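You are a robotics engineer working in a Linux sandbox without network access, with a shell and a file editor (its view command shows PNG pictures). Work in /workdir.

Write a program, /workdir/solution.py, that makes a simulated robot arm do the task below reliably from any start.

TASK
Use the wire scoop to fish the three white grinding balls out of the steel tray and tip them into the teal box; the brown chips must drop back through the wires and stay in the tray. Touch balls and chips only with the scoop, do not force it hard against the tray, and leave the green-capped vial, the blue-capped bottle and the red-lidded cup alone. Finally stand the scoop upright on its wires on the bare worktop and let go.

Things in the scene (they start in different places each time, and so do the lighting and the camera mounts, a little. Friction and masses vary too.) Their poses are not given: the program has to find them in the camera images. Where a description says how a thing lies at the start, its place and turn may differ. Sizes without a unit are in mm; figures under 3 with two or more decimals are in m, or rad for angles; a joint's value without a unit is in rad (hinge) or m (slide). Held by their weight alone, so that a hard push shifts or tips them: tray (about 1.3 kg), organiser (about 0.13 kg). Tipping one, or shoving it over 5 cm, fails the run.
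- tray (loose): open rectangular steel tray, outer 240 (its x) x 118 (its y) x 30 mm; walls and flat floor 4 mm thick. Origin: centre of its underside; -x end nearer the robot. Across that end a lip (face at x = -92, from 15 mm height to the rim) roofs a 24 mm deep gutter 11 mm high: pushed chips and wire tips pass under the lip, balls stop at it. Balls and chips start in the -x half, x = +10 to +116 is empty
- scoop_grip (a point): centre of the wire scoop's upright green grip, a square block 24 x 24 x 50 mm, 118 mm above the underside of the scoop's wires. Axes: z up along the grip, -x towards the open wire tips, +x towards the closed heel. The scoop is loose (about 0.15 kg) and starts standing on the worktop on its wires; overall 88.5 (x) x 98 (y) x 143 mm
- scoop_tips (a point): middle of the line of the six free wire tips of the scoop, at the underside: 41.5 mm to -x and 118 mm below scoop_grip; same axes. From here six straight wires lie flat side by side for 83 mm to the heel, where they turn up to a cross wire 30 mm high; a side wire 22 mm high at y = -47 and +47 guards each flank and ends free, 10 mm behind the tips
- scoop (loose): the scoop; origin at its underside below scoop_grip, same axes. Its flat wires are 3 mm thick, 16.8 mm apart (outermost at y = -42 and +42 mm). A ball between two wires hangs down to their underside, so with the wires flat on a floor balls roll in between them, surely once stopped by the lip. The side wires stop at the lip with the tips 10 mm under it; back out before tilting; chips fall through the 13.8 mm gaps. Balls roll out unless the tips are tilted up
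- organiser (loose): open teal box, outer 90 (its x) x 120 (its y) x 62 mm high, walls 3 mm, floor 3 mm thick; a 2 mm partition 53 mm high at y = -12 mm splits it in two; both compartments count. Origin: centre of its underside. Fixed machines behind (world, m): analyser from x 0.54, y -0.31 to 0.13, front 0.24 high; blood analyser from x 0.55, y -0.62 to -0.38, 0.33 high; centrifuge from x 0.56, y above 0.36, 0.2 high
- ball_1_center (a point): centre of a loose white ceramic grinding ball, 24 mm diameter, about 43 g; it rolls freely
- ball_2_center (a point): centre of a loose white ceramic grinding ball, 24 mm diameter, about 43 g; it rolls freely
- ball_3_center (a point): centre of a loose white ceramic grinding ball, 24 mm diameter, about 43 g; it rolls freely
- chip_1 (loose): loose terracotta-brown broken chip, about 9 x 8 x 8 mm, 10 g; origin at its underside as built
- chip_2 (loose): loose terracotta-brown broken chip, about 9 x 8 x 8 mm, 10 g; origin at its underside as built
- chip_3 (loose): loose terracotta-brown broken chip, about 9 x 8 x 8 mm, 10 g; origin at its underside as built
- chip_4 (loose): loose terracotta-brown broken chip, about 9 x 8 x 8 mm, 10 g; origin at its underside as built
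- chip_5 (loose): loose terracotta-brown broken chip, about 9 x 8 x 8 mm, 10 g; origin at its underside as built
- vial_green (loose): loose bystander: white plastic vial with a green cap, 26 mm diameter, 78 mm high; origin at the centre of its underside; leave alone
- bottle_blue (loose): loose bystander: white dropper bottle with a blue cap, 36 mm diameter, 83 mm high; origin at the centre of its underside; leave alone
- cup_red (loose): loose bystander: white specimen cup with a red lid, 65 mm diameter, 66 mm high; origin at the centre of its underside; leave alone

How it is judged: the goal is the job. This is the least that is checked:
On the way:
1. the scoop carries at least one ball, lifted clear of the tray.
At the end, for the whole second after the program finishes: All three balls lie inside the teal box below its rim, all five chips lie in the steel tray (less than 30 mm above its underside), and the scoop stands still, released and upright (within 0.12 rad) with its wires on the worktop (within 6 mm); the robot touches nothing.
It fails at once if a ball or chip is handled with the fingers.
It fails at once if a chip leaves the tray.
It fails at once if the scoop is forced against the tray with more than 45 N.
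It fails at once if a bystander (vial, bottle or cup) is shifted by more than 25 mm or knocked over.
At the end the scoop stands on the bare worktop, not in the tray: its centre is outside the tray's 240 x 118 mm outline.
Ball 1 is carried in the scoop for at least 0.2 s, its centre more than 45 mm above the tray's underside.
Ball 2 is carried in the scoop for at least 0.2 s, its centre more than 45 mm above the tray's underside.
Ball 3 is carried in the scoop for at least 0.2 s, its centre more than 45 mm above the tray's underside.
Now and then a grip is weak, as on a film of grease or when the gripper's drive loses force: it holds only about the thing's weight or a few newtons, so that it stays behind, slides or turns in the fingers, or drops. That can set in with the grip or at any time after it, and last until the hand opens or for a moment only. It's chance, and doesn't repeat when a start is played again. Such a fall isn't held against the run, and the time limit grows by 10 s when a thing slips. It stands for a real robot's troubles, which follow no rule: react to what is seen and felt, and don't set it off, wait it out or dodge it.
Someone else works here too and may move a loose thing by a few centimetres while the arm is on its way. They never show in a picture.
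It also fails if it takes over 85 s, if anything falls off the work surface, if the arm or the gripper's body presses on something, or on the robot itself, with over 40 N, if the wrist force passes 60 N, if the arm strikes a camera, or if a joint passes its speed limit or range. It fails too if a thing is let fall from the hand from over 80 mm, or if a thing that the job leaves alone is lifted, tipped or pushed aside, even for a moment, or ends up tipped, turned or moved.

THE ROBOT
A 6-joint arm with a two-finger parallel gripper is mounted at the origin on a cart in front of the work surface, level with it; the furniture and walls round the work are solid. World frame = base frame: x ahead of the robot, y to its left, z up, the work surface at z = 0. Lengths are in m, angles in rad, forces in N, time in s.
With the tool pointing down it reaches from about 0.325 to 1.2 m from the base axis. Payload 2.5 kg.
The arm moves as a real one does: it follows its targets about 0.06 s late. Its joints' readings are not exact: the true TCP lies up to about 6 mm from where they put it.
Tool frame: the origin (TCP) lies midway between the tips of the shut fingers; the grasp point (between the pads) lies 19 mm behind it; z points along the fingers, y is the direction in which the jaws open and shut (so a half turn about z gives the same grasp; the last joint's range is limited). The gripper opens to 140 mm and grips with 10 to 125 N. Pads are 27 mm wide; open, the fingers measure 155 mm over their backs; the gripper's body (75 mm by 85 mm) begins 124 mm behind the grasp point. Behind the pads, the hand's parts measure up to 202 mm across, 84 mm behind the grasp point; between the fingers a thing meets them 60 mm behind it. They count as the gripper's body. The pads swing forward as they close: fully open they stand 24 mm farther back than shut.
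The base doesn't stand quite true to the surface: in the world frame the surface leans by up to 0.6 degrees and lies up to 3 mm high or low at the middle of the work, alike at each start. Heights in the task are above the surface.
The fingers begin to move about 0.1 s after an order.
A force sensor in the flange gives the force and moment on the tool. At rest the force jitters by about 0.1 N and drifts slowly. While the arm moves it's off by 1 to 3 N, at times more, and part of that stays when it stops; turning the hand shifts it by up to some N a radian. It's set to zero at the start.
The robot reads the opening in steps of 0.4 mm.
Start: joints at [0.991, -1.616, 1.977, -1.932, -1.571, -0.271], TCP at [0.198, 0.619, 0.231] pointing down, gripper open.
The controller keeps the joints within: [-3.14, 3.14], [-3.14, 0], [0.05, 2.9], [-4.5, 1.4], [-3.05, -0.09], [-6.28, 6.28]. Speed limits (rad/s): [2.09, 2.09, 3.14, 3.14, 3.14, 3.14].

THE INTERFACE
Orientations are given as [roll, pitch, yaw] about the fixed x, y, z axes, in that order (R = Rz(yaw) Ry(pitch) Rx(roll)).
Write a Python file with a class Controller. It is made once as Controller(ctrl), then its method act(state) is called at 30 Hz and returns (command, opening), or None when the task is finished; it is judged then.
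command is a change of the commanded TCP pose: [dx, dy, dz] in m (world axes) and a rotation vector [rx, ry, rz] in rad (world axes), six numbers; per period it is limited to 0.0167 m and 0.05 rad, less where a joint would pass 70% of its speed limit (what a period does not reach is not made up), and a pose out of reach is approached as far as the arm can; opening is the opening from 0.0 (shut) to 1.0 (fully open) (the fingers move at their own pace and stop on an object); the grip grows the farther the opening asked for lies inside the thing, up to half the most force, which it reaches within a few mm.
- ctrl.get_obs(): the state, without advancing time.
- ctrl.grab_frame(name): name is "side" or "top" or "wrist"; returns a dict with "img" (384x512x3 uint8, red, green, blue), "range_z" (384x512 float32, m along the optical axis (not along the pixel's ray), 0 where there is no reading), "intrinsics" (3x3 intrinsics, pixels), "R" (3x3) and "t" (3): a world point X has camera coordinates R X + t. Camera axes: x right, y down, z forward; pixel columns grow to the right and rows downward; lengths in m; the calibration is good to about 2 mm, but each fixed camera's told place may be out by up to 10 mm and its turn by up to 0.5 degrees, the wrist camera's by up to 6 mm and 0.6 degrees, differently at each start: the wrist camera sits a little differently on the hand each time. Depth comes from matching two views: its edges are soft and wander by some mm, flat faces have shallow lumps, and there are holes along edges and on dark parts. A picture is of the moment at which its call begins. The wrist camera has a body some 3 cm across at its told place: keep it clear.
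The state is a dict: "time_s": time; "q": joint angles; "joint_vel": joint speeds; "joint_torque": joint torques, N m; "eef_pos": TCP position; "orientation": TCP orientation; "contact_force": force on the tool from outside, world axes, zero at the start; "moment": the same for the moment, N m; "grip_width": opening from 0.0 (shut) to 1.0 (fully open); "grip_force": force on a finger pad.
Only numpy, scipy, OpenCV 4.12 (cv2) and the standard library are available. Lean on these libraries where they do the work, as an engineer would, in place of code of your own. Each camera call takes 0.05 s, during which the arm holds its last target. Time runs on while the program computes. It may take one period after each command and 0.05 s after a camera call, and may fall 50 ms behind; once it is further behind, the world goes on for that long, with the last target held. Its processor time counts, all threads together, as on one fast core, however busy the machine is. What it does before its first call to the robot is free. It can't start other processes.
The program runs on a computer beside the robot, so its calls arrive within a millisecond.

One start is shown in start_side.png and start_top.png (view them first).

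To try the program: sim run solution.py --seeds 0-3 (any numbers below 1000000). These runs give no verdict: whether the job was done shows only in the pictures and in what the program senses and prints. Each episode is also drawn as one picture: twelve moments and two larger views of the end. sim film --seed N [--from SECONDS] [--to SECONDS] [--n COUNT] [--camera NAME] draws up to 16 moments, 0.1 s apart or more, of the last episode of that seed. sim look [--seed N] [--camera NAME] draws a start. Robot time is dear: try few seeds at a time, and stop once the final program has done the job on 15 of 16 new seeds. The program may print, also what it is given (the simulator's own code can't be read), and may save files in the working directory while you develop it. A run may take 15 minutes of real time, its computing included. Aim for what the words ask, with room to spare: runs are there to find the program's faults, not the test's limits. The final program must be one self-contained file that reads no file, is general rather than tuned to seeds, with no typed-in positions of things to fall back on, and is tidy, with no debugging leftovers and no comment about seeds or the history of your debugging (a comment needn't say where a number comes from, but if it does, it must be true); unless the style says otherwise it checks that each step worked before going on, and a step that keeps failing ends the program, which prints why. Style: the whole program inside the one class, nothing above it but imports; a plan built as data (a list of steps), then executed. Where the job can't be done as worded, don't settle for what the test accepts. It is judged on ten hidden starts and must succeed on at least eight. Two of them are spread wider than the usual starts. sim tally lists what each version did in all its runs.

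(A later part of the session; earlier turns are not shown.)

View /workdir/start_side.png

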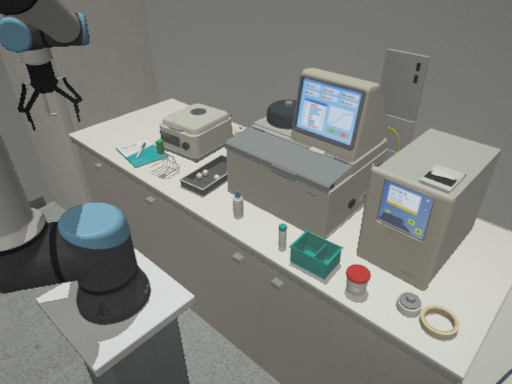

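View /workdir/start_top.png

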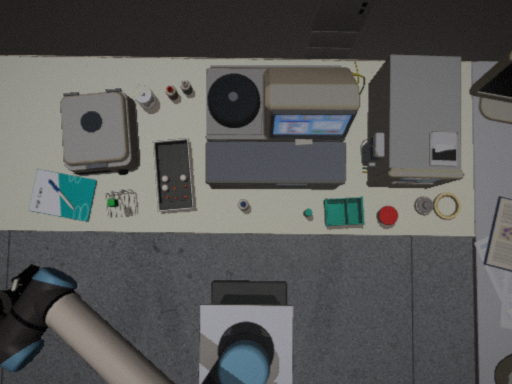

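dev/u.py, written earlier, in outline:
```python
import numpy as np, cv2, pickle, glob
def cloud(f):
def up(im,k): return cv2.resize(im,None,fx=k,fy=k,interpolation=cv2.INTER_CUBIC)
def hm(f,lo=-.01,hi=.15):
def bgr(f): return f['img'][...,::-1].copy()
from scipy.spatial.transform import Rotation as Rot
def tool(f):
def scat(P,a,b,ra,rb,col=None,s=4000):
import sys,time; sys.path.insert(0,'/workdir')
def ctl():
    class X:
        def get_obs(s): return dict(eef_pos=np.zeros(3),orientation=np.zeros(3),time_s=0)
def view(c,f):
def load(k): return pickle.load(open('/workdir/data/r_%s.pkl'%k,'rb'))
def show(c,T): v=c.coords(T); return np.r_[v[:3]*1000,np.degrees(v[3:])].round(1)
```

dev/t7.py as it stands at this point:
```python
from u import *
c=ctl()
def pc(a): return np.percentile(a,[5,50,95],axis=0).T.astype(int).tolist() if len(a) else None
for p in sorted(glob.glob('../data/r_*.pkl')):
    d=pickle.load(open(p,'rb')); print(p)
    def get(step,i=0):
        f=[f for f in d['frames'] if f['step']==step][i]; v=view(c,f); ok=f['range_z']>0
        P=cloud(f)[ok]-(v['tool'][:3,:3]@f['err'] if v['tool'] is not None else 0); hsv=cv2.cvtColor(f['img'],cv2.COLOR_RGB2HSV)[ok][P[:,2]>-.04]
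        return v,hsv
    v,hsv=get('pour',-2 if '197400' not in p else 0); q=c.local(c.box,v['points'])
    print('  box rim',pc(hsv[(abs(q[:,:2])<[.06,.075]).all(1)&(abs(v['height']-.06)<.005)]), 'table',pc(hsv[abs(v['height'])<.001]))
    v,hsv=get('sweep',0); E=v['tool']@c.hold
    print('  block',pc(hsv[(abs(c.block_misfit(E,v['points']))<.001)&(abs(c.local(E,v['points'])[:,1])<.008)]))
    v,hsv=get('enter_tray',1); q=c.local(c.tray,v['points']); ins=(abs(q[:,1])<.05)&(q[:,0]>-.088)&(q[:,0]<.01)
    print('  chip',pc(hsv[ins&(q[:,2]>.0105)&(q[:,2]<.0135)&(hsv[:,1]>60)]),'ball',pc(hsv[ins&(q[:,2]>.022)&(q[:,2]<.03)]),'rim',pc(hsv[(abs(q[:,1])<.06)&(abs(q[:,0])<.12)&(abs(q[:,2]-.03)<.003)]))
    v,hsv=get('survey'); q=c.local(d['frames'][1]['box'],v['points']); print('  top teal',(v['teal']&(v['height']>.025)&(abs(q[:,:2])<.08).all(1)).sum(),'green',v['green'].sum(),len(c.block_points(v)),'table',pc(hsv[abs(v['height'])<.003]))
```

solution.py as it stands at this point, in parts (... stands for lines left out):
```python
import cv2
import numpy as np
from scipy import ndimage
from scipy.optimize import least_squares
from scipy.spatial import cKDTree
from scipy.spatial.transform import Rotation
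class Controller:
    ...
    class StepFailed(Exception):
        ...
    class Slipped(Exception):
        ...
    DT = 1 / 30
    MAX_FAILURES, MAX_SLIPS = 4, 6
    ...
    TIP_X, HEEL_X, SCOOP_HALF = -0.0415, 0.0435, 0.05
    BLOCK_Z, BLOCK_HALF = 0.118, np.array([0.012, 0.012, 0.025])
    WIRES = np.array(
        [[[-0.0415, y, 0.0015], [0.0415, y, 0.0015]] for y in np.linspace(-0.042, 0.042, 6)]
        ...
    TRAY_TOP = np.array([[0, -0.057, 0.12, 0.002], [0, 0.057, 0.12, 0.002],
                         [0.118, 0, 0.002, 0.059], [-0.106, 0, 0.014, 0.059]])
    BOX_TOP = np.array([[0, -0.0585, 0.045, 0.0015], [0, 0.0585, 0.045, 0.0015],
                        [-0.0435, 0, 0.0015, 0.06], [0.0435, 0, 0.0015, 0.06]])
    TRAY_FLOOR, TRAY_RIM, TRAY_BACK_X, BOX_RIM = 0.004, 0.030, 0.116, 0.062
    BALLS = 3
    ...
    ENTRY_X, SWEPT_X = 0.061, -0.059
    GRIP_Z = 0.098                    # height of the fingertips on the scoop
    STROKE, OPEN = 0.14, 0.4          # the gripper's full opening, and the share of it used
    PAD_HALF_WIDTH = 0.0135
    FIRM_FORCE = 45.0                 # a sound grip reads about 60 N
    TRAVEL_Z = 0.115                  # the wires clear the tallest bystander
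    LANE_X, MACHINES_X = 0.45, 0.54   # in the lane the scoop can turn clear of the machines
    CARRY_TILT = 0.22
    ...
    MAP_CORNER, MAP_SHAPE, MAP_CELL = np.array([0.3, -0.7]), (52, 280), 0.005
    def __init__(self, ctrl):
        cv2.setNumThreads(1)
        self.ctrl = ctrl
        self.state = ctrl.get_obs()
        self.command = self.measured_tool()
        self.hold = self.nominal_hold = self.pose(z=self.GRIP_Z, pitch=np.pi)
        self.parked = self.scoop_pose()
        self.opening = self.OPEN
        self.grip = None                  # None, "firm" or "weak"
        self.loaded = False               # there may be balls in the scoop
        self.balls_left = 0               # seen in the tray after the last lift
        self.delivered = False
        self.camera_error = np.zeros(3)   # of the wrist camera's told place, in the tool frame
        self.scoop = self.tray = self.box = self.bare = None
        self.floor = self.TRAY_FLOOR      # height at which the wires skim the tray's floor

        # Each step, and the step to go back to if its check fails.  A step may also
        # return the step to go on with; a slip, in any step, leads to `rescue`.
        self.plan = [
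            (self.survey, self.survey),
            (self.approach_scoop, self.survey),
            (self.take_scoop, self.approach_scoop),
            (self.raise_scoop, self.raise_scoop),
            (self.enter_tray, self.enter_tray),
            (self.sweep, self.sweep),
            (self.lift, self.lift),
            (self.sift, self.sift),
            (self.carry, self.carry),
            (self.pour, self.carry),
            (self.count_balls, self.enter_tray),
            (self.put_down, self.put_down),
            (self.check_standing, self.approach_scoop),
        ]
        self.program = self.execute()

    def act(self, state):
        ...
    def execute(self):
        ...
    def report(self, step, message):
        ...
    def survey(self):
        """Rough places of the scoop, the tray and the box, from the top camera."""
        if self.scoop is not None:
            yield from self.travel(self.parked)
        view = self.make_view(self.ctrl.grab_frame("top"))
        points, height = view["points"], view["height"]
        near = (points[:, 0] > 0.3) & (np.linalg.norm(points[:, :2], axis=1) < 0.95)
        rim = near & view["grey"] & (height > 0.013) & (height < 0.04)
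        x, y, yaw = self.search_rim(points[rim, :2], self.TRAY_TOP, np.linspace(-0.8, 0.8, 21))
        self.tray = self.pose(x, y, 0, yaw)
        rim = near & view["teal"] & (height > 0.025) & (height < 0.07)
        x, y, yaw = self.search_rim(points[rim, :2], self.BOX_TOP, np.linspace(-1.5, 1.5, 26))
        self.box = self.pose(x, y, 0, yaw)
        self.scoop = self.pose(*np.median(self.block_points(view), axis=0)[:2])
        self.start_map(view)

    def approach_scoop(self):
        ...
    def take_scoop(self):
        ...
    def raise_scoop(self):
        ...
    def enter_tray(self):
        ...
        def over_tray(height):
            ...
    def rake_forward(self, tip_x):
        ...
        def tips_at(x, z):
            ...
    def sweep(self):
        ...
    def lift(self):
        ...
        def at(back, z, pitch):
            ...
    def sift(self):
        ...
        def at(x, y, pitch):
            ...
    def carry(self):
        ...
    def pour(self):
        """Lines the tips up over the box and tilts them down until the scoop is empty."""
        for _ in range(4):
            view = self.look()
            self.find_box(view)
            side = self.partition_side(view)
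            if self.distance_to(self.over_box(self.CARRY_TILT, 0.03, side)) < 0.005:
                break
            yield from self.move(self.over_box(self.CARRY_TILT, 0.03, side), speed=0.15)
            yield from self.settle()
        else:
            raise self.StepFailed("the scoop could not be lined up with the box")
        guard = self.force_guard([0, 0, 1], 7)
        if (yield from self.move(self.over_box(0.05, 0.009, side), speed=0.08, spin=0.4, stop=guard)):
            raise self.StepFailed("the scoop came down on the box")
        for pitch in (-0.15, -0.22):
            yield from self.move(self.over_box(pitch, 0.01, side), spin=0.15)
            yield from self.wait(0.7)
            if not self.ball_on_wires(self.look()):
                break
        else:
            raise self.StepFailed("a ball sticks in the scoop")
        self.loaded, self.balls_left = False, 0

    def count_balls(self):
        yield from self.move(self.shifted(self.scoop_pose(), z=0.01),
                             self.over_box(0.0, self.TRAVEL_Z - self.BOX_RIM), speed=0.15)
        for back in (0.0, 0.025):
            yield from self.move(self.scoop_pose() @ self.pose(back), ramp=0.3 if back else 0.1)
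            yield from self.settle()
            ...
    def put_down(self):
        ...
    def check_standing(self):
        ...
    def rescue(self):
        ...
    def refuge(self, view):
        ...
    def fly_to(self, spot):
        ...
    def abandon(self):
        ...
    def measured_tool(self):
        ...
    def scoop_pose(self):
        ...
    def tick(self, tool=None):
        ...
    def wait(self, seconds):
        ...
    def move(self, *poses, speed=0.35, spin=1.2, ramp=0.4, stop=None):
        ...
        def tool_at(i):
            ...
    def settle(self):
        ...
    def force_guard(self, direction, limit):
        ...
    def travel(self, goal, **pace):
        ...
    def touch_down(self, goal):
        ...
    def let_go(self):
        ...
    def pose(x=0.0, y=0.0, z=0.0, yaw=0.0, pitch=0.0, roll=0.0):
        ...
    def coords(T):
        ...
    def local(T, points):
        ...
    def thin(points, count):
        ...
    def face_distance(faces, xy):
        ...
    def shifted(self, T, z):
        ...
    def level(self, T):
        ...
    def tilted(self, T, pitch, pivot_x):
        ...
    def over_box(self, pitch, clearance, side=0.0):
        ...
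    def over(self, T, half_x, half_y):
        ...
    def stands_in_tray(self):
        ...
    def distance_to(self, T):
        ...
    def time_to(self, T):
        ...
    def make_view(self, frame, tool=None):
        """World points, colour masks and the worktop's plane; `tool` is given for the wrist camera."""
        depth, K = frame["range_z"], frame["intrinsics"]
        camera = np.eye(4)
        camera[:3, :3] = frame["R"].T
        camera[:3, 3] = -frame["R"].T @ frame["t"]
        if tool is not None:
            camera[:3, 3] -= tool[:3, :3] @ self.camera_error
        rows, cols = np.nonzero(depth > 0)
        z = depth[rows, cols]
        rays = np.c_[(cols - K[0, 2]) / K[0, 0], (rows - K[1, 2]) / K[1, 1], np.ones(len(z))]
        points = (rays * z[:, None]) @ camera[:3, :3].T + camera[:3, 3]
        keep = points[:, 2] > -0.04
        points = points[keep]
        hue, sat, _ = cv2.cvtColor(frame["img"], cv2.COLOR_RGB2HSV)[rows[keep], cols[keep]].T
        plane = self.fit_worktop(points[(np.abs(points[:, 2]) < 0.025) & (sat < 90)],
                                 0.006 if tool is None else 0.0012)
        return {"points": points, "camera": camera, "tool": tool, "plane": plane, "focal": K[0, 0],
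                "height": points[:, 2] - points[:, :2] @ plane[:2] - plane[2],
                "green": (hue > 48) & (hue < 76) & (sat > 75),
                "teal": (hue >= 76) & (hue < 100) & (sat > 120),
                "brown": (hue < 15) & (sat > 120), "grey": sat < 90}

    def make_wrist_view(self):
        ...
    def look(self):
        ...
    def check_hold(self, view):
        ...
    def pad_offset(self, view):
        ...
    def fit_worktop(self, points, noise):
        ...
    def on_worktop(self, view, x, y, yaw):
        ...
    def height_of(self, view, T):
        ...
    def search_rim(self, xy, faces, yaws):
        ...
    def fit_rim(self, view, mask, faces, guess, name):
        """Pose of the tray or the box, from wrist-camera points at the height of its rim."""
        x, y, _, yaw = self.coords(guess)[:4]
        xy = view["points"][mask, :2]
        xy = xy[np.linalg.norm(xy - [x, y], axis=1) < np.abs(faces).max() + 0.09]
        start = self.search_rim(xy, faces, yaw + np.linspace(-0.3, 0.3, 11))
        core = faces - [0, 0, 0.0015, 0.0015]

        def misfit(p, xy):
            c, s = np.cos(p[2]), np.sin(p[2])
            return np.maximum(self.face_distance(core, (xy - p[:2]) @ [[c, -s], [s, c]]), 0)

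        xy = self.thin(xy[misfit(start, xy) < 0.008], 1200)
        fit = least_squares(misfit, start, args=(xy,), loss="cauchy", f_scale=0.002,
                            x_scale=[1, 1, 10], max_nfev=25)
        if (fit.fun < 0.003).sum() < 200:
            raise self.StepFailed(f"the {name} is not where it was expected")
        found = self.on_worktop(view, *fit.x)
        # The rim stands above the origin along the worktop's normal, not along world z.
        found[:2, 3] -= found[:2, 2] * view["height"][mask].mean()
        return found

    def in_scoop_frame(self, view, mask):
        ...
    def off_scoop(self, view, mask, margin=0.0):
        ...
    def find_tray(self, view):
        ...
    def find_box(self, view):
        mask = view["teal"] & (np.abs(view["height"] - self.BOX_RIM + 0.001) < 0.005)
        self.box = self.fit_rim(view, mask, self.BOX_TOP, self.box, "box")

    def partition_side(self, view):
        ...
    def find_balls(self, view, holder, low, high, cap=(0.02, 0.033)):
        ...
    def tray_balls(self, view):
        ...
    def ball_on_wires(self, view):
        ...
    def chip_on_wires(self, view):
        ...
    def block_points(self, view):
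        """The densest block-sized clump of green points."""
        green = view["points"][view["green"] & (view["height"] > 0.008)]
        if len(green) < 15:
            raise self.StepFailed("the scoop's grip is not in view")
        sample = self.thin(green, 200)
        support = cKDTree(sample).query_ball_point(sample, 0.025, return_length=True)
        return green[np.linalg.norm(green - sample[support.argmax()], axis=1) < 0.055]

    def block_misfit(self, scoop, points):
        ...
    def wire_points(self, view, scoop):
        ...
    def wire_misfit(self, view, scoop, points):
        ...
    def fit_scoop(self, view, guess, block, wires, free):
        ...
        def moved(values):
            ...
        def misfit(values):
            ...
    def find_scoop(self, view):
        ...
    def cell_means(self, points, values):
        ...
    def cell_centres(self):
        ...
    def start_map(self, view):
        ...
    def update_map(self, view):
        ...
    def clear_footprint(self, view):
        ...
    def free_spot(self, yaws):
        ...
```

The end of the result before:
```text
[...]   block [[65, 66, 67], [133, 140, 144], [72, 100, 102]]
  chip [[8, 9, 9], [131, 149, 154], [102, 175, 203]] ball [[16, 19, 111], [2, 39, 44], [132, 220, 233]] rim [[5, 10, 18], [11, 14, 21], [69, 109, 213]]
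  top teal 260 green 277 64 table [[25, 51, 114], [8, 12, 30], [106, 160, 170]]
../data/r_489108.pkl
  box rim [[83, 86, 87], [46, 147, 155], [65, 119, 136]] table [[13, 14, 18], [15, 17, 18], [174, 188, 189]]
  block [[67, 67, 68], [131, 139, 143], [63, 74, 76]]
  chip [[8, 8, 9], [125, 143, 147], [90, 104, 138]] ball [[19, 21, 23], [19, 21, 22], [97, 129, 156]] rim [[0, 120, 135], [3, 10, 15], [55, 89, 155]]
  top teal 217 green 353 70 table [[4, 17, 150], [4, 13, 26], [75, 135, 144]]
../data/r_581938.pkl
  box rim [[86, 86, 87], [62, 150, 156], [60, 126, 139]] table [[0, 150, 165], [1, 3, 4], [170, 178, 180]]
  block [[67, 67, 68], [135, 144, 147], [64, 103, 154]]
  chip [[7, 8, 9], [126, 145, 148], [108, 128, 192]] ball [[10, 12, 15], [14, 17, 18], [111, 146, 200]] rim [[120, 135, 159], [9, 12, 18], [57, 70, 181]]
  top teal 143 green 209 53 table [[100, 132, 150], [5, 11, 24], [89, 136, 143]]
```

```bash
cd /workdir; python3 - <<'E'
s=open('solution.py').read()
def rep(a,b):
    global s
    assert s.count(a)==1,a
    s=s.replace(a,b)
rep('''"green": (hue > 48) & (hue < 76) & (sat > 75),
                "teal": (hue >= 76) & (hue < 100) & (sat > 120),
                "brown": (hue < 15) & (sat > 120), "grey": sat < 90}''','''"green": (hue > 50) & (hue < 75) & (sat > 75),
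                "teal": (hue >= 75) & (hue < 100) & (sat > 60),
                "brown": (hue < 14) & (sat > 90), "grey": sat < 90}''')
rep('''np.abs(view["height"] - self.BOX_RIM + 0.001) < 0.005''','''np.abs(view["height"] - self.BOX_RIM + 0.001) < 0.006''')
rep("(fit.fun < 0.003).sum() < 200","(fit.fun < 0.003).sum() < 150")
rep('''view["green"] & (view["height"] > 0.008)]''','''view["green"] & (view["height"] > 0.06) & (view["height"] < 0.22)]''')
open('solution.py','w').write(s)
E
cd dev; cat > t8.py <<'E'
from u import *
import solution
c=ctl(); ls=solution.least_squares; last=[]
def L(*a,**k): r=ls(*a,**k); last[:]=[(r.fun<.003).sum(),len(r.fun)]; return r
solution.least_squares=L
for p in sorted(glob.glob('../data/r_*.pkl')):
    d=pickle.load(open(p,'rb')); print(p)
    for f in d['frames']:
        if f['step']=='survey':
            v=view(c,f); g=v['points'][v['green']&(v['height']>.06)&(v['height']<.22)]; b=c.block_points(v); o=g[np.linalg.norm(g-b.mean(0),axis=1)>.06]; print('  green',len(b),len(o),o[::max(1,len(o)//4)].round(2).tolist())
            P=v['points'];h=v['height']; print('  ',c.search_rim(P[v['teal']&(h>.025)&(h<.07)&(P[:,0]>.3)&(np.linalg.norm(P[:,:2],axis=1)<.95),:2],c.BOX_TOP,np.linspace(-1.5,1.5,26)))
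        if f['step'] in('pour','count_balls'):
            v=view(c,f); c.find_box(v); print('  ',f['step'],show(c,c.box),last,c.partition_side(v),len(c.find_balls(v,c.box,[-.04,-.055],[.04,.055])))
        if f['step']=='sift': v=view(c,f); c.find_tray(v); print('   sift',last,c.chip_on_wires(v))
E
python3 t8.py
```

```text
../data/r_197400.pkl
  green 65 64 [[0.88, -0.77, 0.21], [0.87, -0.83, 0.19], [0.86, -0.85, 0.15], [0.85, -0.88, 0.11]]
   [ 0.4593 -0.3377  0.18  ]
   sift [np.int64(1130), 1247] False
   pour [ 467.4 -349.5    4.9    6.3   -0.2   -0.4] [np.int64(800), 960] -1.0 0
   pour [ 467.5 -349.5    4.9    6.3   -0.3   -0.4] [np.int64(817), 967] -1.0 0
   pour [ 467.6 -349.4    4.9    6.2   -0.2   -0.4] [np.int64(815), 988] -1.0 0
   pour [ 467.4 -349.4    4.9    6.2   -0.2   -0.4] [np.int64(812), 969] -1.0 0
../data/r_204757.pkl
  green 62 61 [[0.87, -0.77, 0.21], [0.87, -0.78, 0.14], [0.86, -0.78, 0.11], [0.85, -0.89, 0.11], [0.03, -0.06, 0.11]]
   [ 0.4543 -0.2767 -0.06  ]
   sift [np.int64(1158), 1265] False
   pour [ 468.7 -281.5   -2.    -0.2   -0.3   -0.4] [np.int64(812), 971] -1.0 0
   pour [ 468.9 -281.4   -2.    -0.1   -0.3   -0.4] [np.int64(903), 1165] -1.0 0
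   pour [ 475.  -280.4   -2.6   -0.9   -0.3   -0.3] [np.int64(1434), 1721] -1.0 3
   count_balls [ 474.7 -280.6   -2.4   -1.    -0.3   -0.3] [np.int64(901), 1108] -1.0 3
../data/r_232173.pkl
  green 60 78 [[0.88, -0.78, 0.22], [0.87, -0.82, 0.19], [0.87, -0.78, 0.12], [0.08, -0.01, 0.12], [0.01, 0.09, 0.08]]
   [ 0.4723 -0.3814 -0.06  ]
   sift [np.int64(1128), 1216] False
   pour [ 479.8 -382.4    4.1   -3.    -0.5   -0.5] [np.int64(849), 965] -1.0 0
   pour [ 479.9 -382.2    3.9   -3.5   -0.5   -0.5] [np.int64(964), 1140] -1.0 0
   pour [ 484.9 -381.8    3.1   -2.6   -0.6   -0.5] [np.int64(1413), 1612] -1.0 3
   count_balls [ 484.4 -381.8    3.7   -2.8   -0.6   -0.5] [np.int64(929), 1072] -1.0 3
../data/r_293610.pkl
  green 63 67 [[0.89, -0.78, 0.22], [0.87, -0.87, 0.2], [0.87, -0.8, 0.16], [0.86, -0.87, 0.13], [0.07, 0.02, 0.19]]
   [ 0.4587 -0.297  -0.06  ]
   sift [np.int64(1157), 1246] False
   pour [ 461.8 -294.9    4.2   -2.1   -0.4   -0.7] [np.int64(712), 868] -1.0 0
   pour [ 461.9 -294.5    4.3   -2.3   -0.4   -0.7] [np.int64(901), 1103] -1.0 0
   pour [ 468.6 -297.     3.6   -1.8   -0.4   -0.8] [np.int64(1444), 1706] -1.0 3
   count_balls [ 467.6 -297.5    4.    -1.7   -0.4   -0.7] [np.int64(913), 1098] -1.0 3
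../data/r_489108.pkl
  green 70 92 [[0.9, -0.78, 0.22], [0.88, -0.84, 0.2], [0.87, -0.88, 0.18], [0.08, -0.02, 0.11]]
   [ 0.4817 -0.2806  0.06  ]
   sift [np.int64(1167), 1263] False
   pour [ 475.2 -281.     3.5    4.7   -0.1   -0.7] [np.int64(773), 926] -1.0 0
   pour [ 474.8 -280.9    3.5    4.5   -0.1   -0.7] [np.int64(970), 1189] -1.0 0
   pour [ 482.3 -279.6    3.1    6.1   -0.1   -0.5] [np.int64(1489), 1786] -1.0 3
   count_balls [ 481.1 -279.9    3.3    5.9   -0.1   -0.6] [np.int64(933), 1130] -1.0 3
../data/r_581938.pkl
  green 53 55 [[0.9, -0.78, 0.22], [0.89, -0.77, 0.17], [0.88, -0.83, 0.17], [0.88, -0.8, 0.13], [0.08, -0.01, 0.2]]
   [ 0.4695 -0.3525  0.06  ]
   sift [np.int64(1173), 1256] False
   pour [ 471.1 -348.1    7.7    6.6   -0.2   -0.4] [np.int64(738), 885] -1.0 0
   pour [ 470.7 -348.1    7.6    6.4   -0.2   -0.4] [np.int64(972), 1169] -1.0 0
   pour [ 478.7 -346.6    7.3    8.    -0.3   -0.3] [np.int64(1487), 1754] -1.0 3
   count_balls [ 477.1 -347.     7.5    8.3   -0.3   -0.3] [np.int64(950), 1130] -1.0 3
```

```bash
cd /workdir; python3 - <<'E'
s=open('solution.py').read()
def rep(a,b):
    global s
    assert s.count(a)==1,a
    s=s.replace(a,b)
rep('''        keep = points[:, 2] > -0.04
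''','''        keep = (points[:, 2] > -0.04) & (points[:, 0] > 0.3) & (np.hypot(points[:, 0], points[:, 1]) < 0.95)
''')
rep('''        near = (points[:, 0] > 0.3) & (np.linalg.norm(points[:, :2], axis=1) < 0.95)
''','')
s=s.replace("rim = near & ","rim = ")
rep('World points, colour masks and the worktop\'s plane; `tool` is given for the wrist camera.','Points of the work area, their colours and the worktop; `tool` is given for the wrist camera.')
open('solution.py','w').write(s)
E
grep -A12 'STEP pour' data/r_581938.txt; sim film --seed 6 --from 24.0 --to 25.5 --n 16 --camera wrist
```

```text
22.65 STEP pour [416.4, -356.6, 123.1, -176.6, 12.6, 0.0]
22.65    find_box [470.7, -348.1, 7.7, 6.6, -0.2, -0.4]
23.47    find_box [470.6, -348.2, 7.6, 6.4, -0.2, -0.4]
26.75    find_balls []
26.75 STEP count_balls [417.7, -357.2, 80.7, -173.7, -8.4, 0.4]
27.77    find_box [477.0, -347.1, 7.5, 8.2, -0.3, -0.3]
27.77    find_balls [[0.03, 0.029], [0.027, -0.039], [-0.009, -0.032]]
27.77 STEP put_down [417.0, -353.4, 122.4, -173.6, 0.2, 0.4]
27.77    free_spot [462.5, -77.5, 0.0, 0.0, 0.0, 0.0]
31.05    free_spot [462.5, -77.5, 0.0, 0.0, 0.0, 0.0]
33.95 STEP check_standing [462.9, -77.5, 7.1, 0.0, -0.8, -0.6]
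34.92    find_scoop [461.4, -78.3, 5.7, -0.2, -0.8, -0.7]
picture: /workdir/pics/part_0_6.png
```

```bash
cd /workdir; sim film --seed 6 --from 25.0 --to 26.5 --n 16 --camera wrist
```

View /workdir/pics/part_1_6.png

```text
picture: /workdir/pics/part_1_6.png
```

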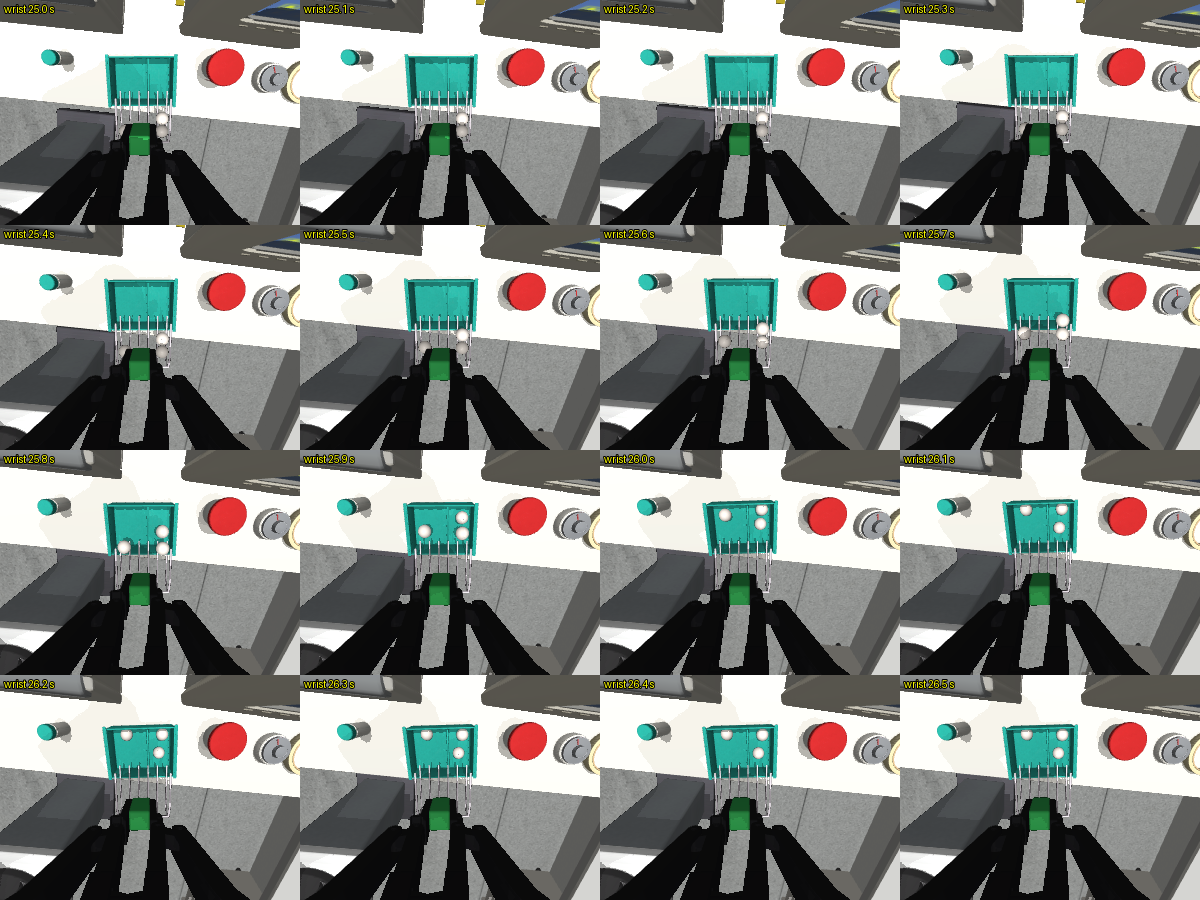

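```bash
cd /workdir; sed -i 's/for pitch in (-0.15, -0.22)/for pitch in (-0.13, -0.22)/' solution.py
cat > dev/inject.py <<'E'

_Logged=Controller
class Controller(_Logged):
    CASES=__CASES__
    t0=None; on=False; used=False; w=.0228
    def act(s,st):
        r=super().act(st)
        if r is None or not s.frames: return r
        case=s.CASES.get('%06d'%int(abs(s.frames[0]['t'][0])*1e7%1e6))
        if not case: return r
        if s.cur==case[0] and s.t0 is None: s.t0=st['time_s']
        if s.t0 is not None and not s.used and st['time_s']>s.t0+case[1]: s.on=s.used=True; print('inject',case,round(st['time_s'],1))
        if s.on:
            if r[1]>.1: s.on=False
            else:
                s.w+=np.clip((st['grip_force']-case[2])*1e-5,-3e-5,1e-4) if case[2] else .002
                if not case[2] and s.w>.045: s.on=False
                s.note('      g',round(st['grip_force'],1),round(s.w*1000,2)) if int(st['time_s']*30)%10==0 else 0
                return r[0],s.w/.14
        return r
E
cat > dev/inj.sh <<'E'
cd /workdir; cat solution.py dev/wrap.py > dev/injected.py; sed "s/__CASES__/$2/" dev/inject.py >> dev/injected.py; sim run dev/injected.py --seeds $1
E
bash dev/inj.sh 0-3 "{'191517':('enter_tray',1.0,3),'197400':('carry',2.0,4),'130589':('sweep',3.3,3),'309740':('lift',1.8,3)}"
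```

```text
seed 0: ran (44.91 s, 0.06 s of it while the program computed)
  peaks (forces smoothed over 0.04 s; joint_speed as a share of its limit): {'wrist_N': 5.55, 'joint_speed': 0.59}
  printed:
    inject ('enter_tray', 1.0, 3) 7.5
    7.9 s, enter_tray: the grip has gone weak
    43.5 s: done
    log 191517
seed 1: ran (56.27 s)
  peaks (forces smoothed over 0.04 s; joint_speed as a share of its limit): {'wrist_N': 5.43, 'joint_speed': 0.67}
  printed:
    inject ('carry', 2.0, 4) 20.0
    20.4 s, carry: the grip has gone weak
    22.8 s, rescue: the scoop is no longer in the hand
    24.2 s, approach_scoop: the scoop's grip is not in view
    44.1 s, count_balls: 2 of 3 balls are in the box
    49.1 s, enter_tray: no ball is to be seen in the tray
    49.2 s, enter_tray: no ball is to be seen in the tray
    49.4 s, enter_tray: no ball is to be seen in the tray
    49.5 s, enter_tray: no ball is to be seen in the tray
    49.5 s, enter_tray: giving up: this step keeps failing
    log 197400
seed 2: ran (41.18 s, 0.11 s of it while the program computed)
  peaks (forces smoothed over 0.04 s; joint_speed as a share of its limit): {'wrist_N': 4.88, 'joint_speed': 0.55}; upsets: ['scoop was moved 19 mm at 4.1 s']
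  printed:
    inject ('sweep', 3.3, 3) 17.0
    17.4 s, sweep: the grip has gone weak
    18.6 s, take_scoop: the grip has gone weak
    39.7 s: done
    log 130589
seed 3: ran (49.53 s, 0.07 s of it while the program computed)
  peaks (forces smoothed over 0.04 s; joint_speed as a share of its limit): {'wrist_N': 5.12, 'joint_speed': 0.59}; upsets: ['scoop was moved 25 mm at 2.5 s']
  printed:
    inject ('lift', 1.8, 3) 18.0
    18.3 s, lift: the grip has gone weak
    48.1 s: done
    log 309740
seed 0 drawn, picture: /workdir/pics/film_26_0.png
seed 1 drawn, picture: /workdir/pics/film_26_1.png
seed 2 drawn, picture: /workdir/pics/film_26_2.png
seed 3 drawn, picture: /workdir/pics/film_26_3.png
4 run
```

```bash
cd /workdir; awk '$1>19 && $1<46' data/r_197400.txt; echo; awk '$1>7 && $1<19' data/r_191517.txt; echo;  awk '$1>17 && $1<22' data/r_130589.txt; echo; awk '$1>17.5 && $1<30' data/r_309740.txt; sim film --seed 1 --from 19.9 --to 24.4 --n 16 --camera wrist
```

```text
20.02       g 61.1 22.9
20.35       g 15.4 23.9
20.42 !! carry the grip has gone weak
20.42 STEP rescue [450.0, -89.7, 119.6, -91.5, 12.6, -0.0]
20.42    free_spot [467.5, -87.5, 0.0, -180.0, 0.0, 0.0]
20.42    refuge [603.8, 251.7, 6.1, 10.2, -0.6, -0.4] hold [-0.3, -0.0, -0.2, -0.0, 0.1, -0.0]
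20.67       g 0.0 23.86
21.00       g 0.0 23.56
21.03       g 0.0 23.53
21.67       g 0.0 22.96
22.00       g 0.0 22.66
22.03       g 0.0 22.63
22.67       g 0.0 22.06
22.77 !! rescue the scoop is no longer in the hand
22.77 STEP rescue [603.8, 251.7, 125.0, 10.2, 12.7, -0.4]
23.42 STEP approach_scoop [604.2, 251.8, 125.1, 10.2, 12.6, -0.4]
24.18 !! approach_scoop the scoop's grip is not in view
24.33 STEP survey [604.2, 251.8, 115.0, 10.2, 0.0, 0.0]
27.80 STEP approach_scoop [197.6, 619.3, 133.2, -107.7, 0.0, 0.0]
30.72    find_scoop [432.4, -81.0, 2.8, -96.9, -0.5, 0.8]
30.72 STEP take_scoop [420.3, -63.1, 115.0, 0.0, 0.0, 0.0]
30.72    find_scoop [432.8, -79.3, 2.7, -100.0, -0.5, 0.8]
32.75    find_scoop [430.2, -78.9, 2.4, -101.3, -0.5, 0.4]
33.70    find_scoop [430.4, -78.9, 2.3, -98.0, -0.5, 0.4]
34.28    find_scoop [432.2, -79.2, 2.4, -100.8, -0.5, 0.4]
34.83    find_scoop [431.8, -79.2, 2.5, -97.8, -0.5, 0.4]
34.92 STEP raise_scoop [430.3, -78.9, 2.3, -98.0, -0.5, 0.3]
36.15 STEP carry [430.1, -80.0, 26.8, -98.0, 12.6, 0.0]
38.43 STEP pour [402.4, -340.5, 123.1, -176.6, 12.6, 0.0]
38.43    find_box [467.5, -349.6, 4.8, 6.2, -0.3, -0.5]
39.32    find_box [467.4, -349.6, 4.8, 6.1, -0.2, -0.5]
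42.47    find_balls []
42.47 STEP count_balls [414.3, -358.3, 77.7, -174.0, -7.2, 0.5]
43.48    find_box [470.4, -349.1, 4.7, 5.7, -0.3, -0.4]
43.48    find_balls [[0.029, 0.028], [0.029, 0.002]]
44.10    find_box [470.1, -349.2, 4.7, 5.3, -0.3, -0.4]
44.10    find_balls [[0.029, 0.028], [0.03, 0.002]]
44.10 !! count_balls 2 of 3 balls are in the box
44.25 STEP enter_tray [388.8, -357.1, 119.5, -173.9, 0.2, 0.5]

7.68       g 31.8 23.4
7.88 !! enter_tray the grip has gone weak
7.88 STEP rescue [450.0, -0.1, 115.0, -2.5, 0.0, 0.0]
7.88    free_spot [467.5, 92.5, 0.0, 0.0, 0.0, 0.0]
7.88    refuge [467.5, 92.5, 2.1, 0.0, -0.7, -0.9] hold [0.2, 0.0, -0.3, -0.0, -0.2, 0.0]
8.00       g 2.8 23.99
8.03       g 2.8 23.99
8.67       g 2.6 23.85
9.02       g 2.8 23.82
9.35       g 2.9 23.81
9.48    free_spot [467.5, 107.5, 0.0, 0.0, 0.0, 0.0]
9.48    refuge [467.5, 107.5, 2.9, 0.0, -0.7, -0.8] hold [-14.9, 0.1, -29.9, 0.0, 7.8, 0.0]
9.67       g 3.0 23.8
10.02       g 2.1 23.81
10.35       g 2.6 23.73
10.68       g 3.0 23.71
11.02       g 3.0 23.71
11.82 STEP take_scoop [504.0, 107.9, 39.4, 0.3, -23.6, -0.9]
11.82    find_scoop [465.1, 106.2, 2.8, -0.9, -0.7, -0.8]
12.83    find_scoop [466.5, 106.2, 2.5, 0.1, -0.6, -0.8]
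13.78    find_scoop [466.1, 106.9, 2.3, -0.1, -0.7, -0.8]
14.33    find_scoop [466.6, 105.7, 2.4, -0.4, -0.6, -0.8]
14.42 STEP raise_scoop [466.2, 106.2, 2.1, 0.1, -0.6, -0.8]
15.08 STEP enter_tray [466.2, 106.2, 17.1, 0.1, -0.6, -0.8]
16.93    find_tray [561.5, 242.6, 2.0, -0.3, -0.6, -0.7] [65.4, 2.5, 112.4, 0.3, 0.6, 0.7]
16.93    find_balls [[-0.041, -0.033], [-0.041, 0.034], [-0.011, -0.031]]
17.92    find_tray [561.1, 243.8, 1.8, 0.2, -0.6, -0.7] [61.3, -1.7, 42.1, -0.5, -0.0, 0.0]
17.92    find_balls [[-0.041, -0.033], [-0.041, 0.033], [-0.012, -0.031]]

17.03       g 60.9 23.1
17.37 !! sweep the grip has gone weak
17.37 STEP rescue [506.1, 243.7, 3.4, 0.8, -0.5, 0.0]
17.37    refuge [506.4, 243.7, 3.1, 0.8, -0.5, 0.0] hold [-0.1, 0.0, -0.2, -0.0, -0.1, 0.0]
18.02 STEP take_scoop [506.6, 243.7, 3.7, 0.8, -0.6, 0.0]
18.02    find_scoop [505.9, 242.4, 2.9, 0.5, -0.5, 0.0]
18.57    find_scoop [506.1, 244.7, 3.0, 0.2, -0.5, 0.0]
18.65 !! take_scoop the grip has gone weak
18.65 STEP rescue [505.8, 243.7, 2.8, 0.8, -0.5, 0.0]
18.65    refuge [507.0, 243.7, 3.1, 0.8, -0.5, 0.0] hold [0.4, 0.0, -0.8, -0.0, -0.4, 0.0]
19.30 STEP take_scoop [506.6, 243.7, 3.7, 0.8, -0.6, 0.0]
19.30    find_scoop [506.1, 242.8, 2.9, 0.8, -0.5, 0.0]
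19.85    find_scoop [506.2, 245.0, 3.0, 0.7, -0.5, 0.0]
19.93    find_tray [561.8, 247.5, -0.3, 0.8, -0.5, 0.0] [-55.8, -3.0, 3.6, 0.0, 0.0, -0.0]
19.93 STEP sweep [506.0, 243.7, 2.8, 0.8, -0.5, 0.0]
19.93 STEP lift [506.0, 243.7, 2.8, 0.8, -0.5, 0.0]

18.00       g 60.9 23.0
18.03       g 60.9 23.1
18.33 !! lift the grip has gone weak
18.33 STEP rescue [560.2, 254.4, 31.0, 6.1, 11.5, -0.5]
18.33    free_spot [477.5, -77.5, 0.0, 0.0, 0.0, 0.0]
18.33    find_tray [583.2, 254.3, 2.7, 6.1, -0.7, -0.5] [-21.8, 2.3, 28.5, 0.2, 11.8, 0.0]
18.33    refuge [643.8, 260.8, 7.4, 6.1, -0.7, -0.5] hold [0.4, 0.1, -0.2, -0.0, -0.2, 0.0]
18.68       g 2.0 23.87
19.02       g 2.7 23.78
19.28    free_spot [477.5, -92.5, 0.0, 0.0, 0.0, 0.0]
19.28    find_tray [583.8, 254.5, 2.1, 6.1, -0.7, -0.6] [33.8, -0.4, 19.7, 0.1, 23.6, 0.0]
19.28    refuge [644.4, 261.0, 6.8, 6.1, -0.7, -0.6] hold [-24.0, 0.1, -14.1, 0.0, 11.5, 0.0]
19.67       g 2.7 23.76
20.35       g 3.0 23.75
20.68       g 3.0 23.75
21.02       g 3.3 23.76
21.68 STEP take_scoop [663.6, 263.2, 26.7, 6.2, -11.7, -0.6]
21.68    find_scoop [643.2, 259.6, 7.2, 6.2, -0.7, -0.5]
22.63    find_scoop [644.2, 259.0, 7.2, 6.7, -0.7, -0.5]
23.55    find_scoop [643.8, 259.8, 6.9, 5.7, -0.7, -0.5]
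24.10    find_scoop [644.0, 260.0, 7.0, 7.0, -0.7, -0.5]
24.18    find_tray [583.8, 254.6, 2.6, 6.1, -0.7, -0.5] [60.3, -2.1, 3.5, 0.6, 0.0, 0.0]
24.18 STEP sweep [644.0, 259.0, 6.9, 6.7, -0.6, -0.5]
25.72    find_tray [581.7, 254.3, 3.0, 6.0, -0.7, -0.5] [2.1, 0.1, 3.9, 0.1, -0.0, 0.0]
25.72    find_balls [[0.011, 0.033], [0.009, -0.033], [0.009, 0.0]]
26.83    find_tray [581.5, 254.3, 3.3, 6.2, -0.7, -0.5] [-32.8, 0.3, 4.0, -0.2, 0.0, 0.0]
26.83    find_balls [[-0.029, -0.033], [-0.009, 0.033], [-0.029, 0.001]]
28.25    find_tray [580.5, 254.4, 3.5, 6.3, -0.7, -0.5] [-58.0, 0.3, 4.0, -0.1, -0.0, -0.0]
28.25    find_balls [[-0.029, 0.033], [-0.054, 0.0], [-0.043, -0.04]]
28.25 STEP lift [522.8, 248.3, 6.9, 6.2, -0.7, -0.5]
picture: /workdir/pics/part_2_1.png
```

View /workdir/pics/part_2_1.png

```bash
cd /workdir; sim film --seed 0 --from 7.8 --to 12.3 --n 16 --camera side; cd dev; python3 - <<'E'
from u import *
d=load('197400')
for s,c in d['trace']:
    if 20<s['time_s']<21.2: print(round(s['time_s'],2),round(s['grip_width']*140,1),round(s['grip_force'],1))
E
```

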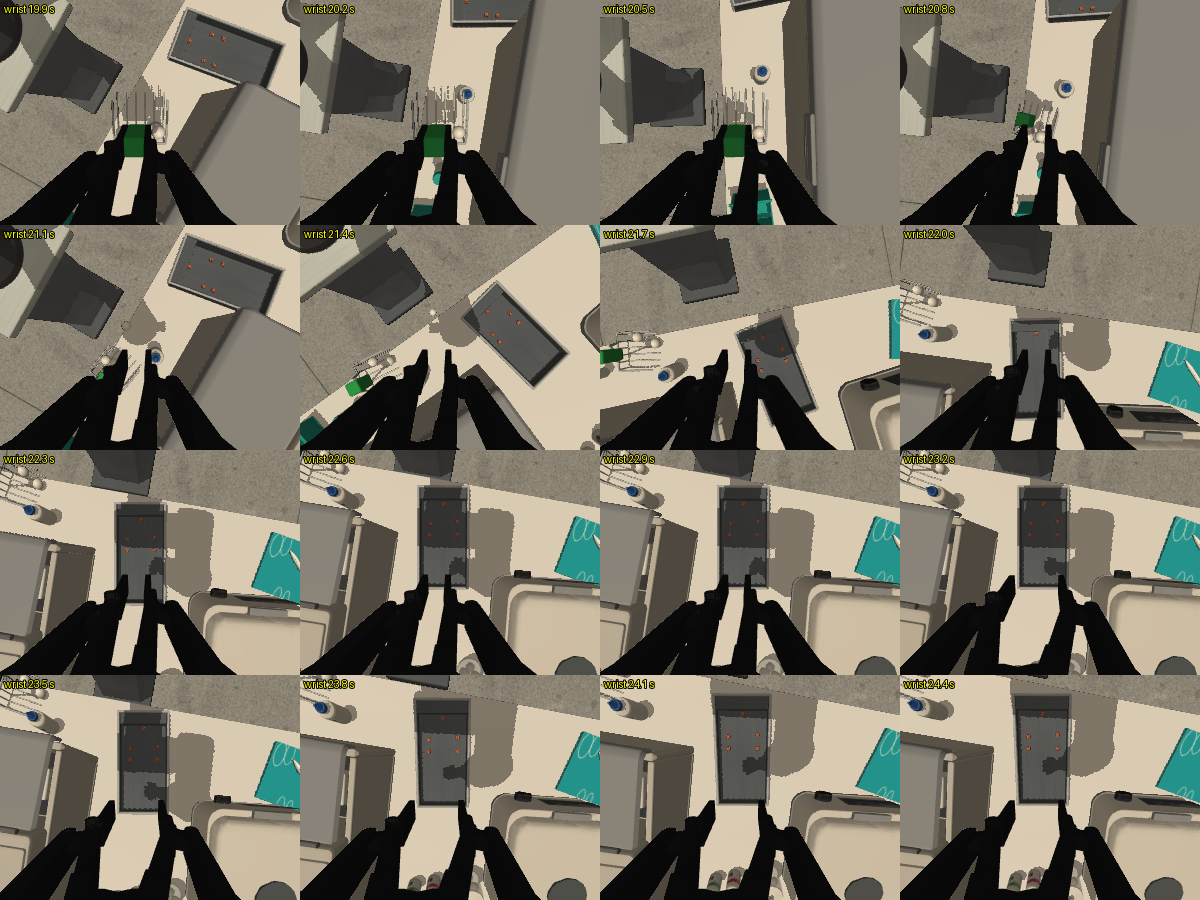

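```text
picture: /workdir/pics/part_3_0.png
20.02 22.7 61.1
20.05 22.7 61.1
20.08 22.7 61.1
20.12 22.7 61.1
20.15 22.7 61.1
20.18 22.7 61.1
20.22 23.4 29.9
20.25 23.4 24.6
20.28 23.4 21.4
20.32 23.7 18.3
20.35 23.7 15.4
20.38 23.7 12.5
20.42 23.7 9.8
20.5 24.1 1.1
20.53 24.1 0.4
20.57 24.1 0.3
20.6 24.1 0.0
20.63 24.1 0.0
20.67 24.1 0.0
20.7 24.1 0.0
20.73 24.1 0.0
20.77 24.1 0.0
20.8 23.7 0.0
20.83 23.7 0.0
20.87 23.7 0.0
20.9 23.7 0.0
20.93 23.7 0.0
20.97 23.7 0.0
21.0 23.7 0.0
21.03 23.7 0.0
21.07 23.7 0.0
21.1 23.7 0.0
21.13 23.7 0.0
21.17 23.4 0.0
```

View /workdir/pics/part_3_0.png

```bash
cd /workdir/dev; python3 - <<'E'
from u import *
d=load('130589')
for s,c in d['trace']:
    if 17.2<s['time_s']<20.2: print(round(s['time_s'],2),round(s['grip_width']*140,1),round(s['grip_force'],1),s['contact_force'].round(1))
E
```

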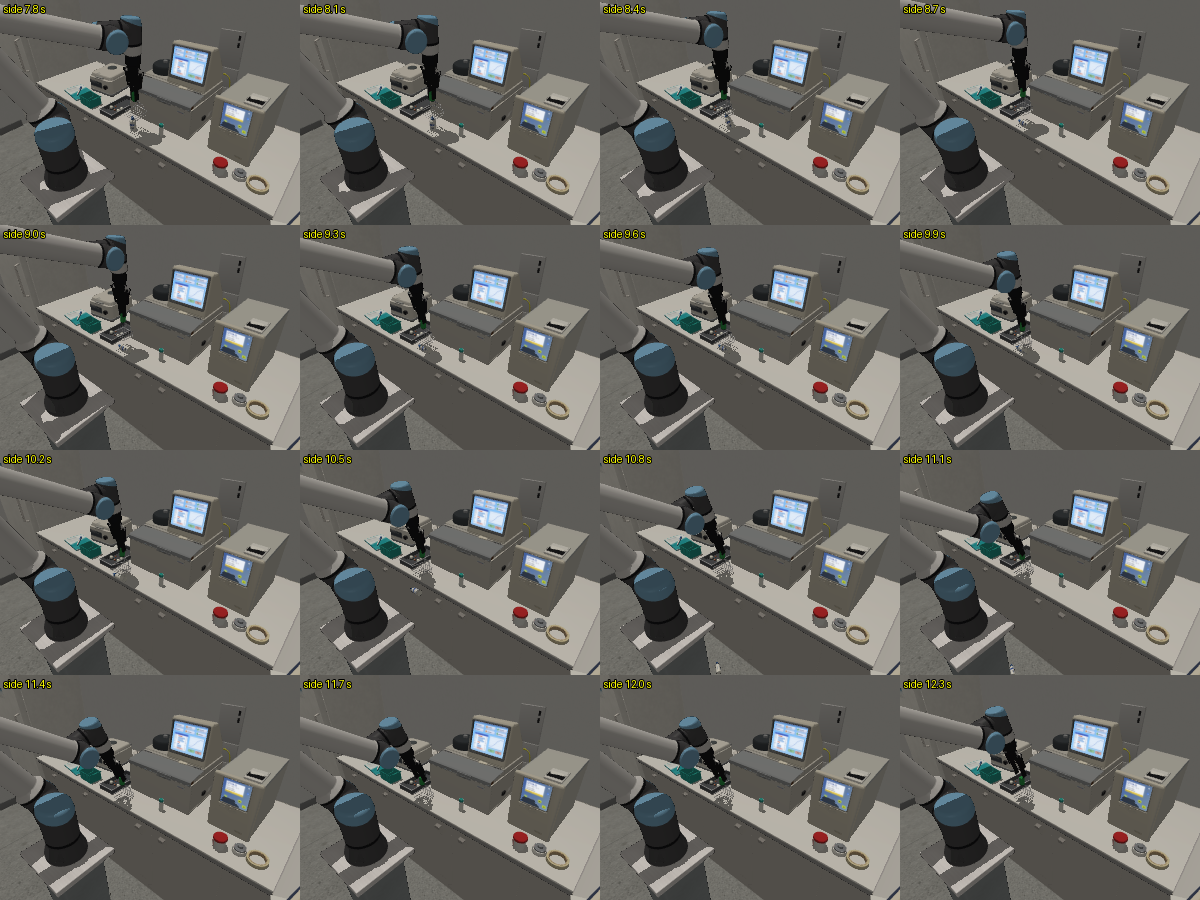

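```text
17.23 23.4 22.4 [-1.5  3.4 -3. ]
17.27 23.7 19.1 [-1.3  2.9 -2.9]
17.3 23.7 16.0 [-1.5  2.9 -2.8]
17.33 23.7 12.8 [-1.8  3.3 -2.5]
17.37 23.7 9.6 [-1.7  3.4 -2.5]
17.45 24.1 0.9 [-1.5  3.1 -2.4]
17.48 24.1 0.6 [-1.3  3.  -1.7]
17.52 24.1 0.5 [-1.4  2.9 -1.4]
17.55 30.1 0.0 [-1.5  3.  -0.6]
17.58 37.9 0.0 [-1.4  2.7 -0.3]
17.62 46.4 0.0 [-1.4  2.7 -0.4]
17.65 54.2 0.0 [-1.2  2.7 -0.4]
17.68 55.9 0.0 [-1.4  2.8 -0.7]
17.72 55.9 0.0 [-1.3  2.7 -0.5]
17.75 55.9 0.0 [-1.5  2.9 -0.6]
17.78 55.9 0.0 [-1.4  2.7 -0.5]
17.82 55.9 0.0 [-1.1  2.6 -0.6]
17.85 55.9 0.0 [-1.2  2.6 -0.6]
17.88 55.9 0.0 [-1.4  2.7 -0.6]
17.92 55.9 0.0 [-1.4  2.6 -0.4]
17.95 55.9 0.0 [-1.5  2.7 -0.6]
17.98 55.9 0.0 [-1.4  2.8 -0.5]
18.02 55.9 0.0 [-1.4  2.7 -0.5]
18.1 55.9 0.0 [-1.4  2.9 -0.6]
18.13 55.9 0.0 [-1.4  2.8 -0.6]
18.17 55.9 0.0 [-1.3  2.8 -0.5]
18.2 49.9 0.0 [-1.5  2.8 -0.5]
18.23 42.1 0.0 [-1.3  2.8 -0.5]
18.27 33.6 0.0 [-1.6  2.9 -0.5]
18.3 25.5 0.0 [-1.4  2.9 -0.4]
18.33 22.7 61.0 [-0.4  3.3 -0.2]
18.37 22.7 61.3 [-1.   3.5  2.1]
18.4 22.7 61.3 [-0.9  3.6  1.7]
18.43 22.7 61.3 [-1.   3.5  1.9]
18.47 22.7 61.3 [-1.1  3.5  2.2]
18.5 22.7 61.3 [-1.2  3.7  1.8]
18.53 22.7 61.6 [-1.1  3.4  1.7]
18.57 22.7 61.6 [-1.   3.5  1.8]
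18.65 24.1 4.4 [-1.2  3.2  0. ]
18.73 24.1 3.2 [-1.2  3.1 -0.2]
18.77 24.1 3.1 [-1.1  3.  -0. ]
18.8 24.1 3.1 [-1.3  3.  -0.1]
18.83 29.7 0.0 [-1.4  3.  -0.1]
18.87 37.9 0.0 [-1.5  3.1 -0.1]
18.9 46.4 0.0 [-1.6  3.1 -0.2]
18.93 54.2 0.0 [-1.5  2.9  0. ]
18.97 55.9 0.0 [-1.4  3.3 -0.2]
19.0 55.9 0.0 [-1.6  3.  -0.3]
19.03 55.9 0.0 [-1.5  3.1 -0.1]
19.07 55.9 0.0 [-1.6  3.  -0. ]
19.1 55.9 0.0 [-1.7  3.1 -0.2]
19.13 55.9 0.0 [-1.6  3.3 -0.2]
19.17 55.9 0.0 [-1.6  3.  -0.1]
19.2 55.9 0.0 [-1.6  3.1 -0.1]
19.23 55.9 0.0 [-1.5  3.1 -0.3]
19.27 55.9 0.0 [-1.6  3.1 -0.2]
19.3 55.9 0.0 [-1.5  3.1 -0.2]
19.38 55.9 0.0 [-1.5  3.  -0.3]
19.42 55.9 0.0 [-1.6  3.2 -0.3]
19.45 55.9 0.0 [-1.4  3.1 -0.1]
19.48 49.9 0.0 [-1.7  3.3 -0.4]
19.52 42.1 0.0 [-1.4  3.2 -0.3]
19.55 33.6 0.0 [-1.7  3.1 -0.3]
19.58 25.5 0.0 [-1.6  3.3 -0.2]
19.62 22.7 61.0 [-0.8  3.3 -0. ]
19.65 22.7 61.3 [-1.2  3.7  2. ]
19.68 22.7 61.3 [-1.3  3.6  2. ]
19.72 22.7 61.3 [-1.   3.5  2.1]
19.75 22.7 61.3 [-1.3  3.5  2. ]
19.78 22.7 61.3 [-1.3  3.6  2. ]
19.82 22.7 61.3 [-1.2  3.5  1.9]
19.85 22.7 61.3 [-1.2  3.5  1.9]
19.93 22.7 61.3 [-1.2  3.4  1.9]
19.97 22.7 61.3 [-1.3  3.6  1.9]
20.0 22.7 61.3 [-1.2  3.6  1.7]
20.03 22.7 61.3 [-1.5  3.4  1.2]
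20.07 22.7 61.2 [-1.7  3.1 -0.4]
20.1 22.7 61.0 [-2.2  3.  -1.7]
20.13 22.7 60.9 [-2.1  3.  -2.5]
20.17 22.7 60.9 [-2.6  2.8 -3. ]
```

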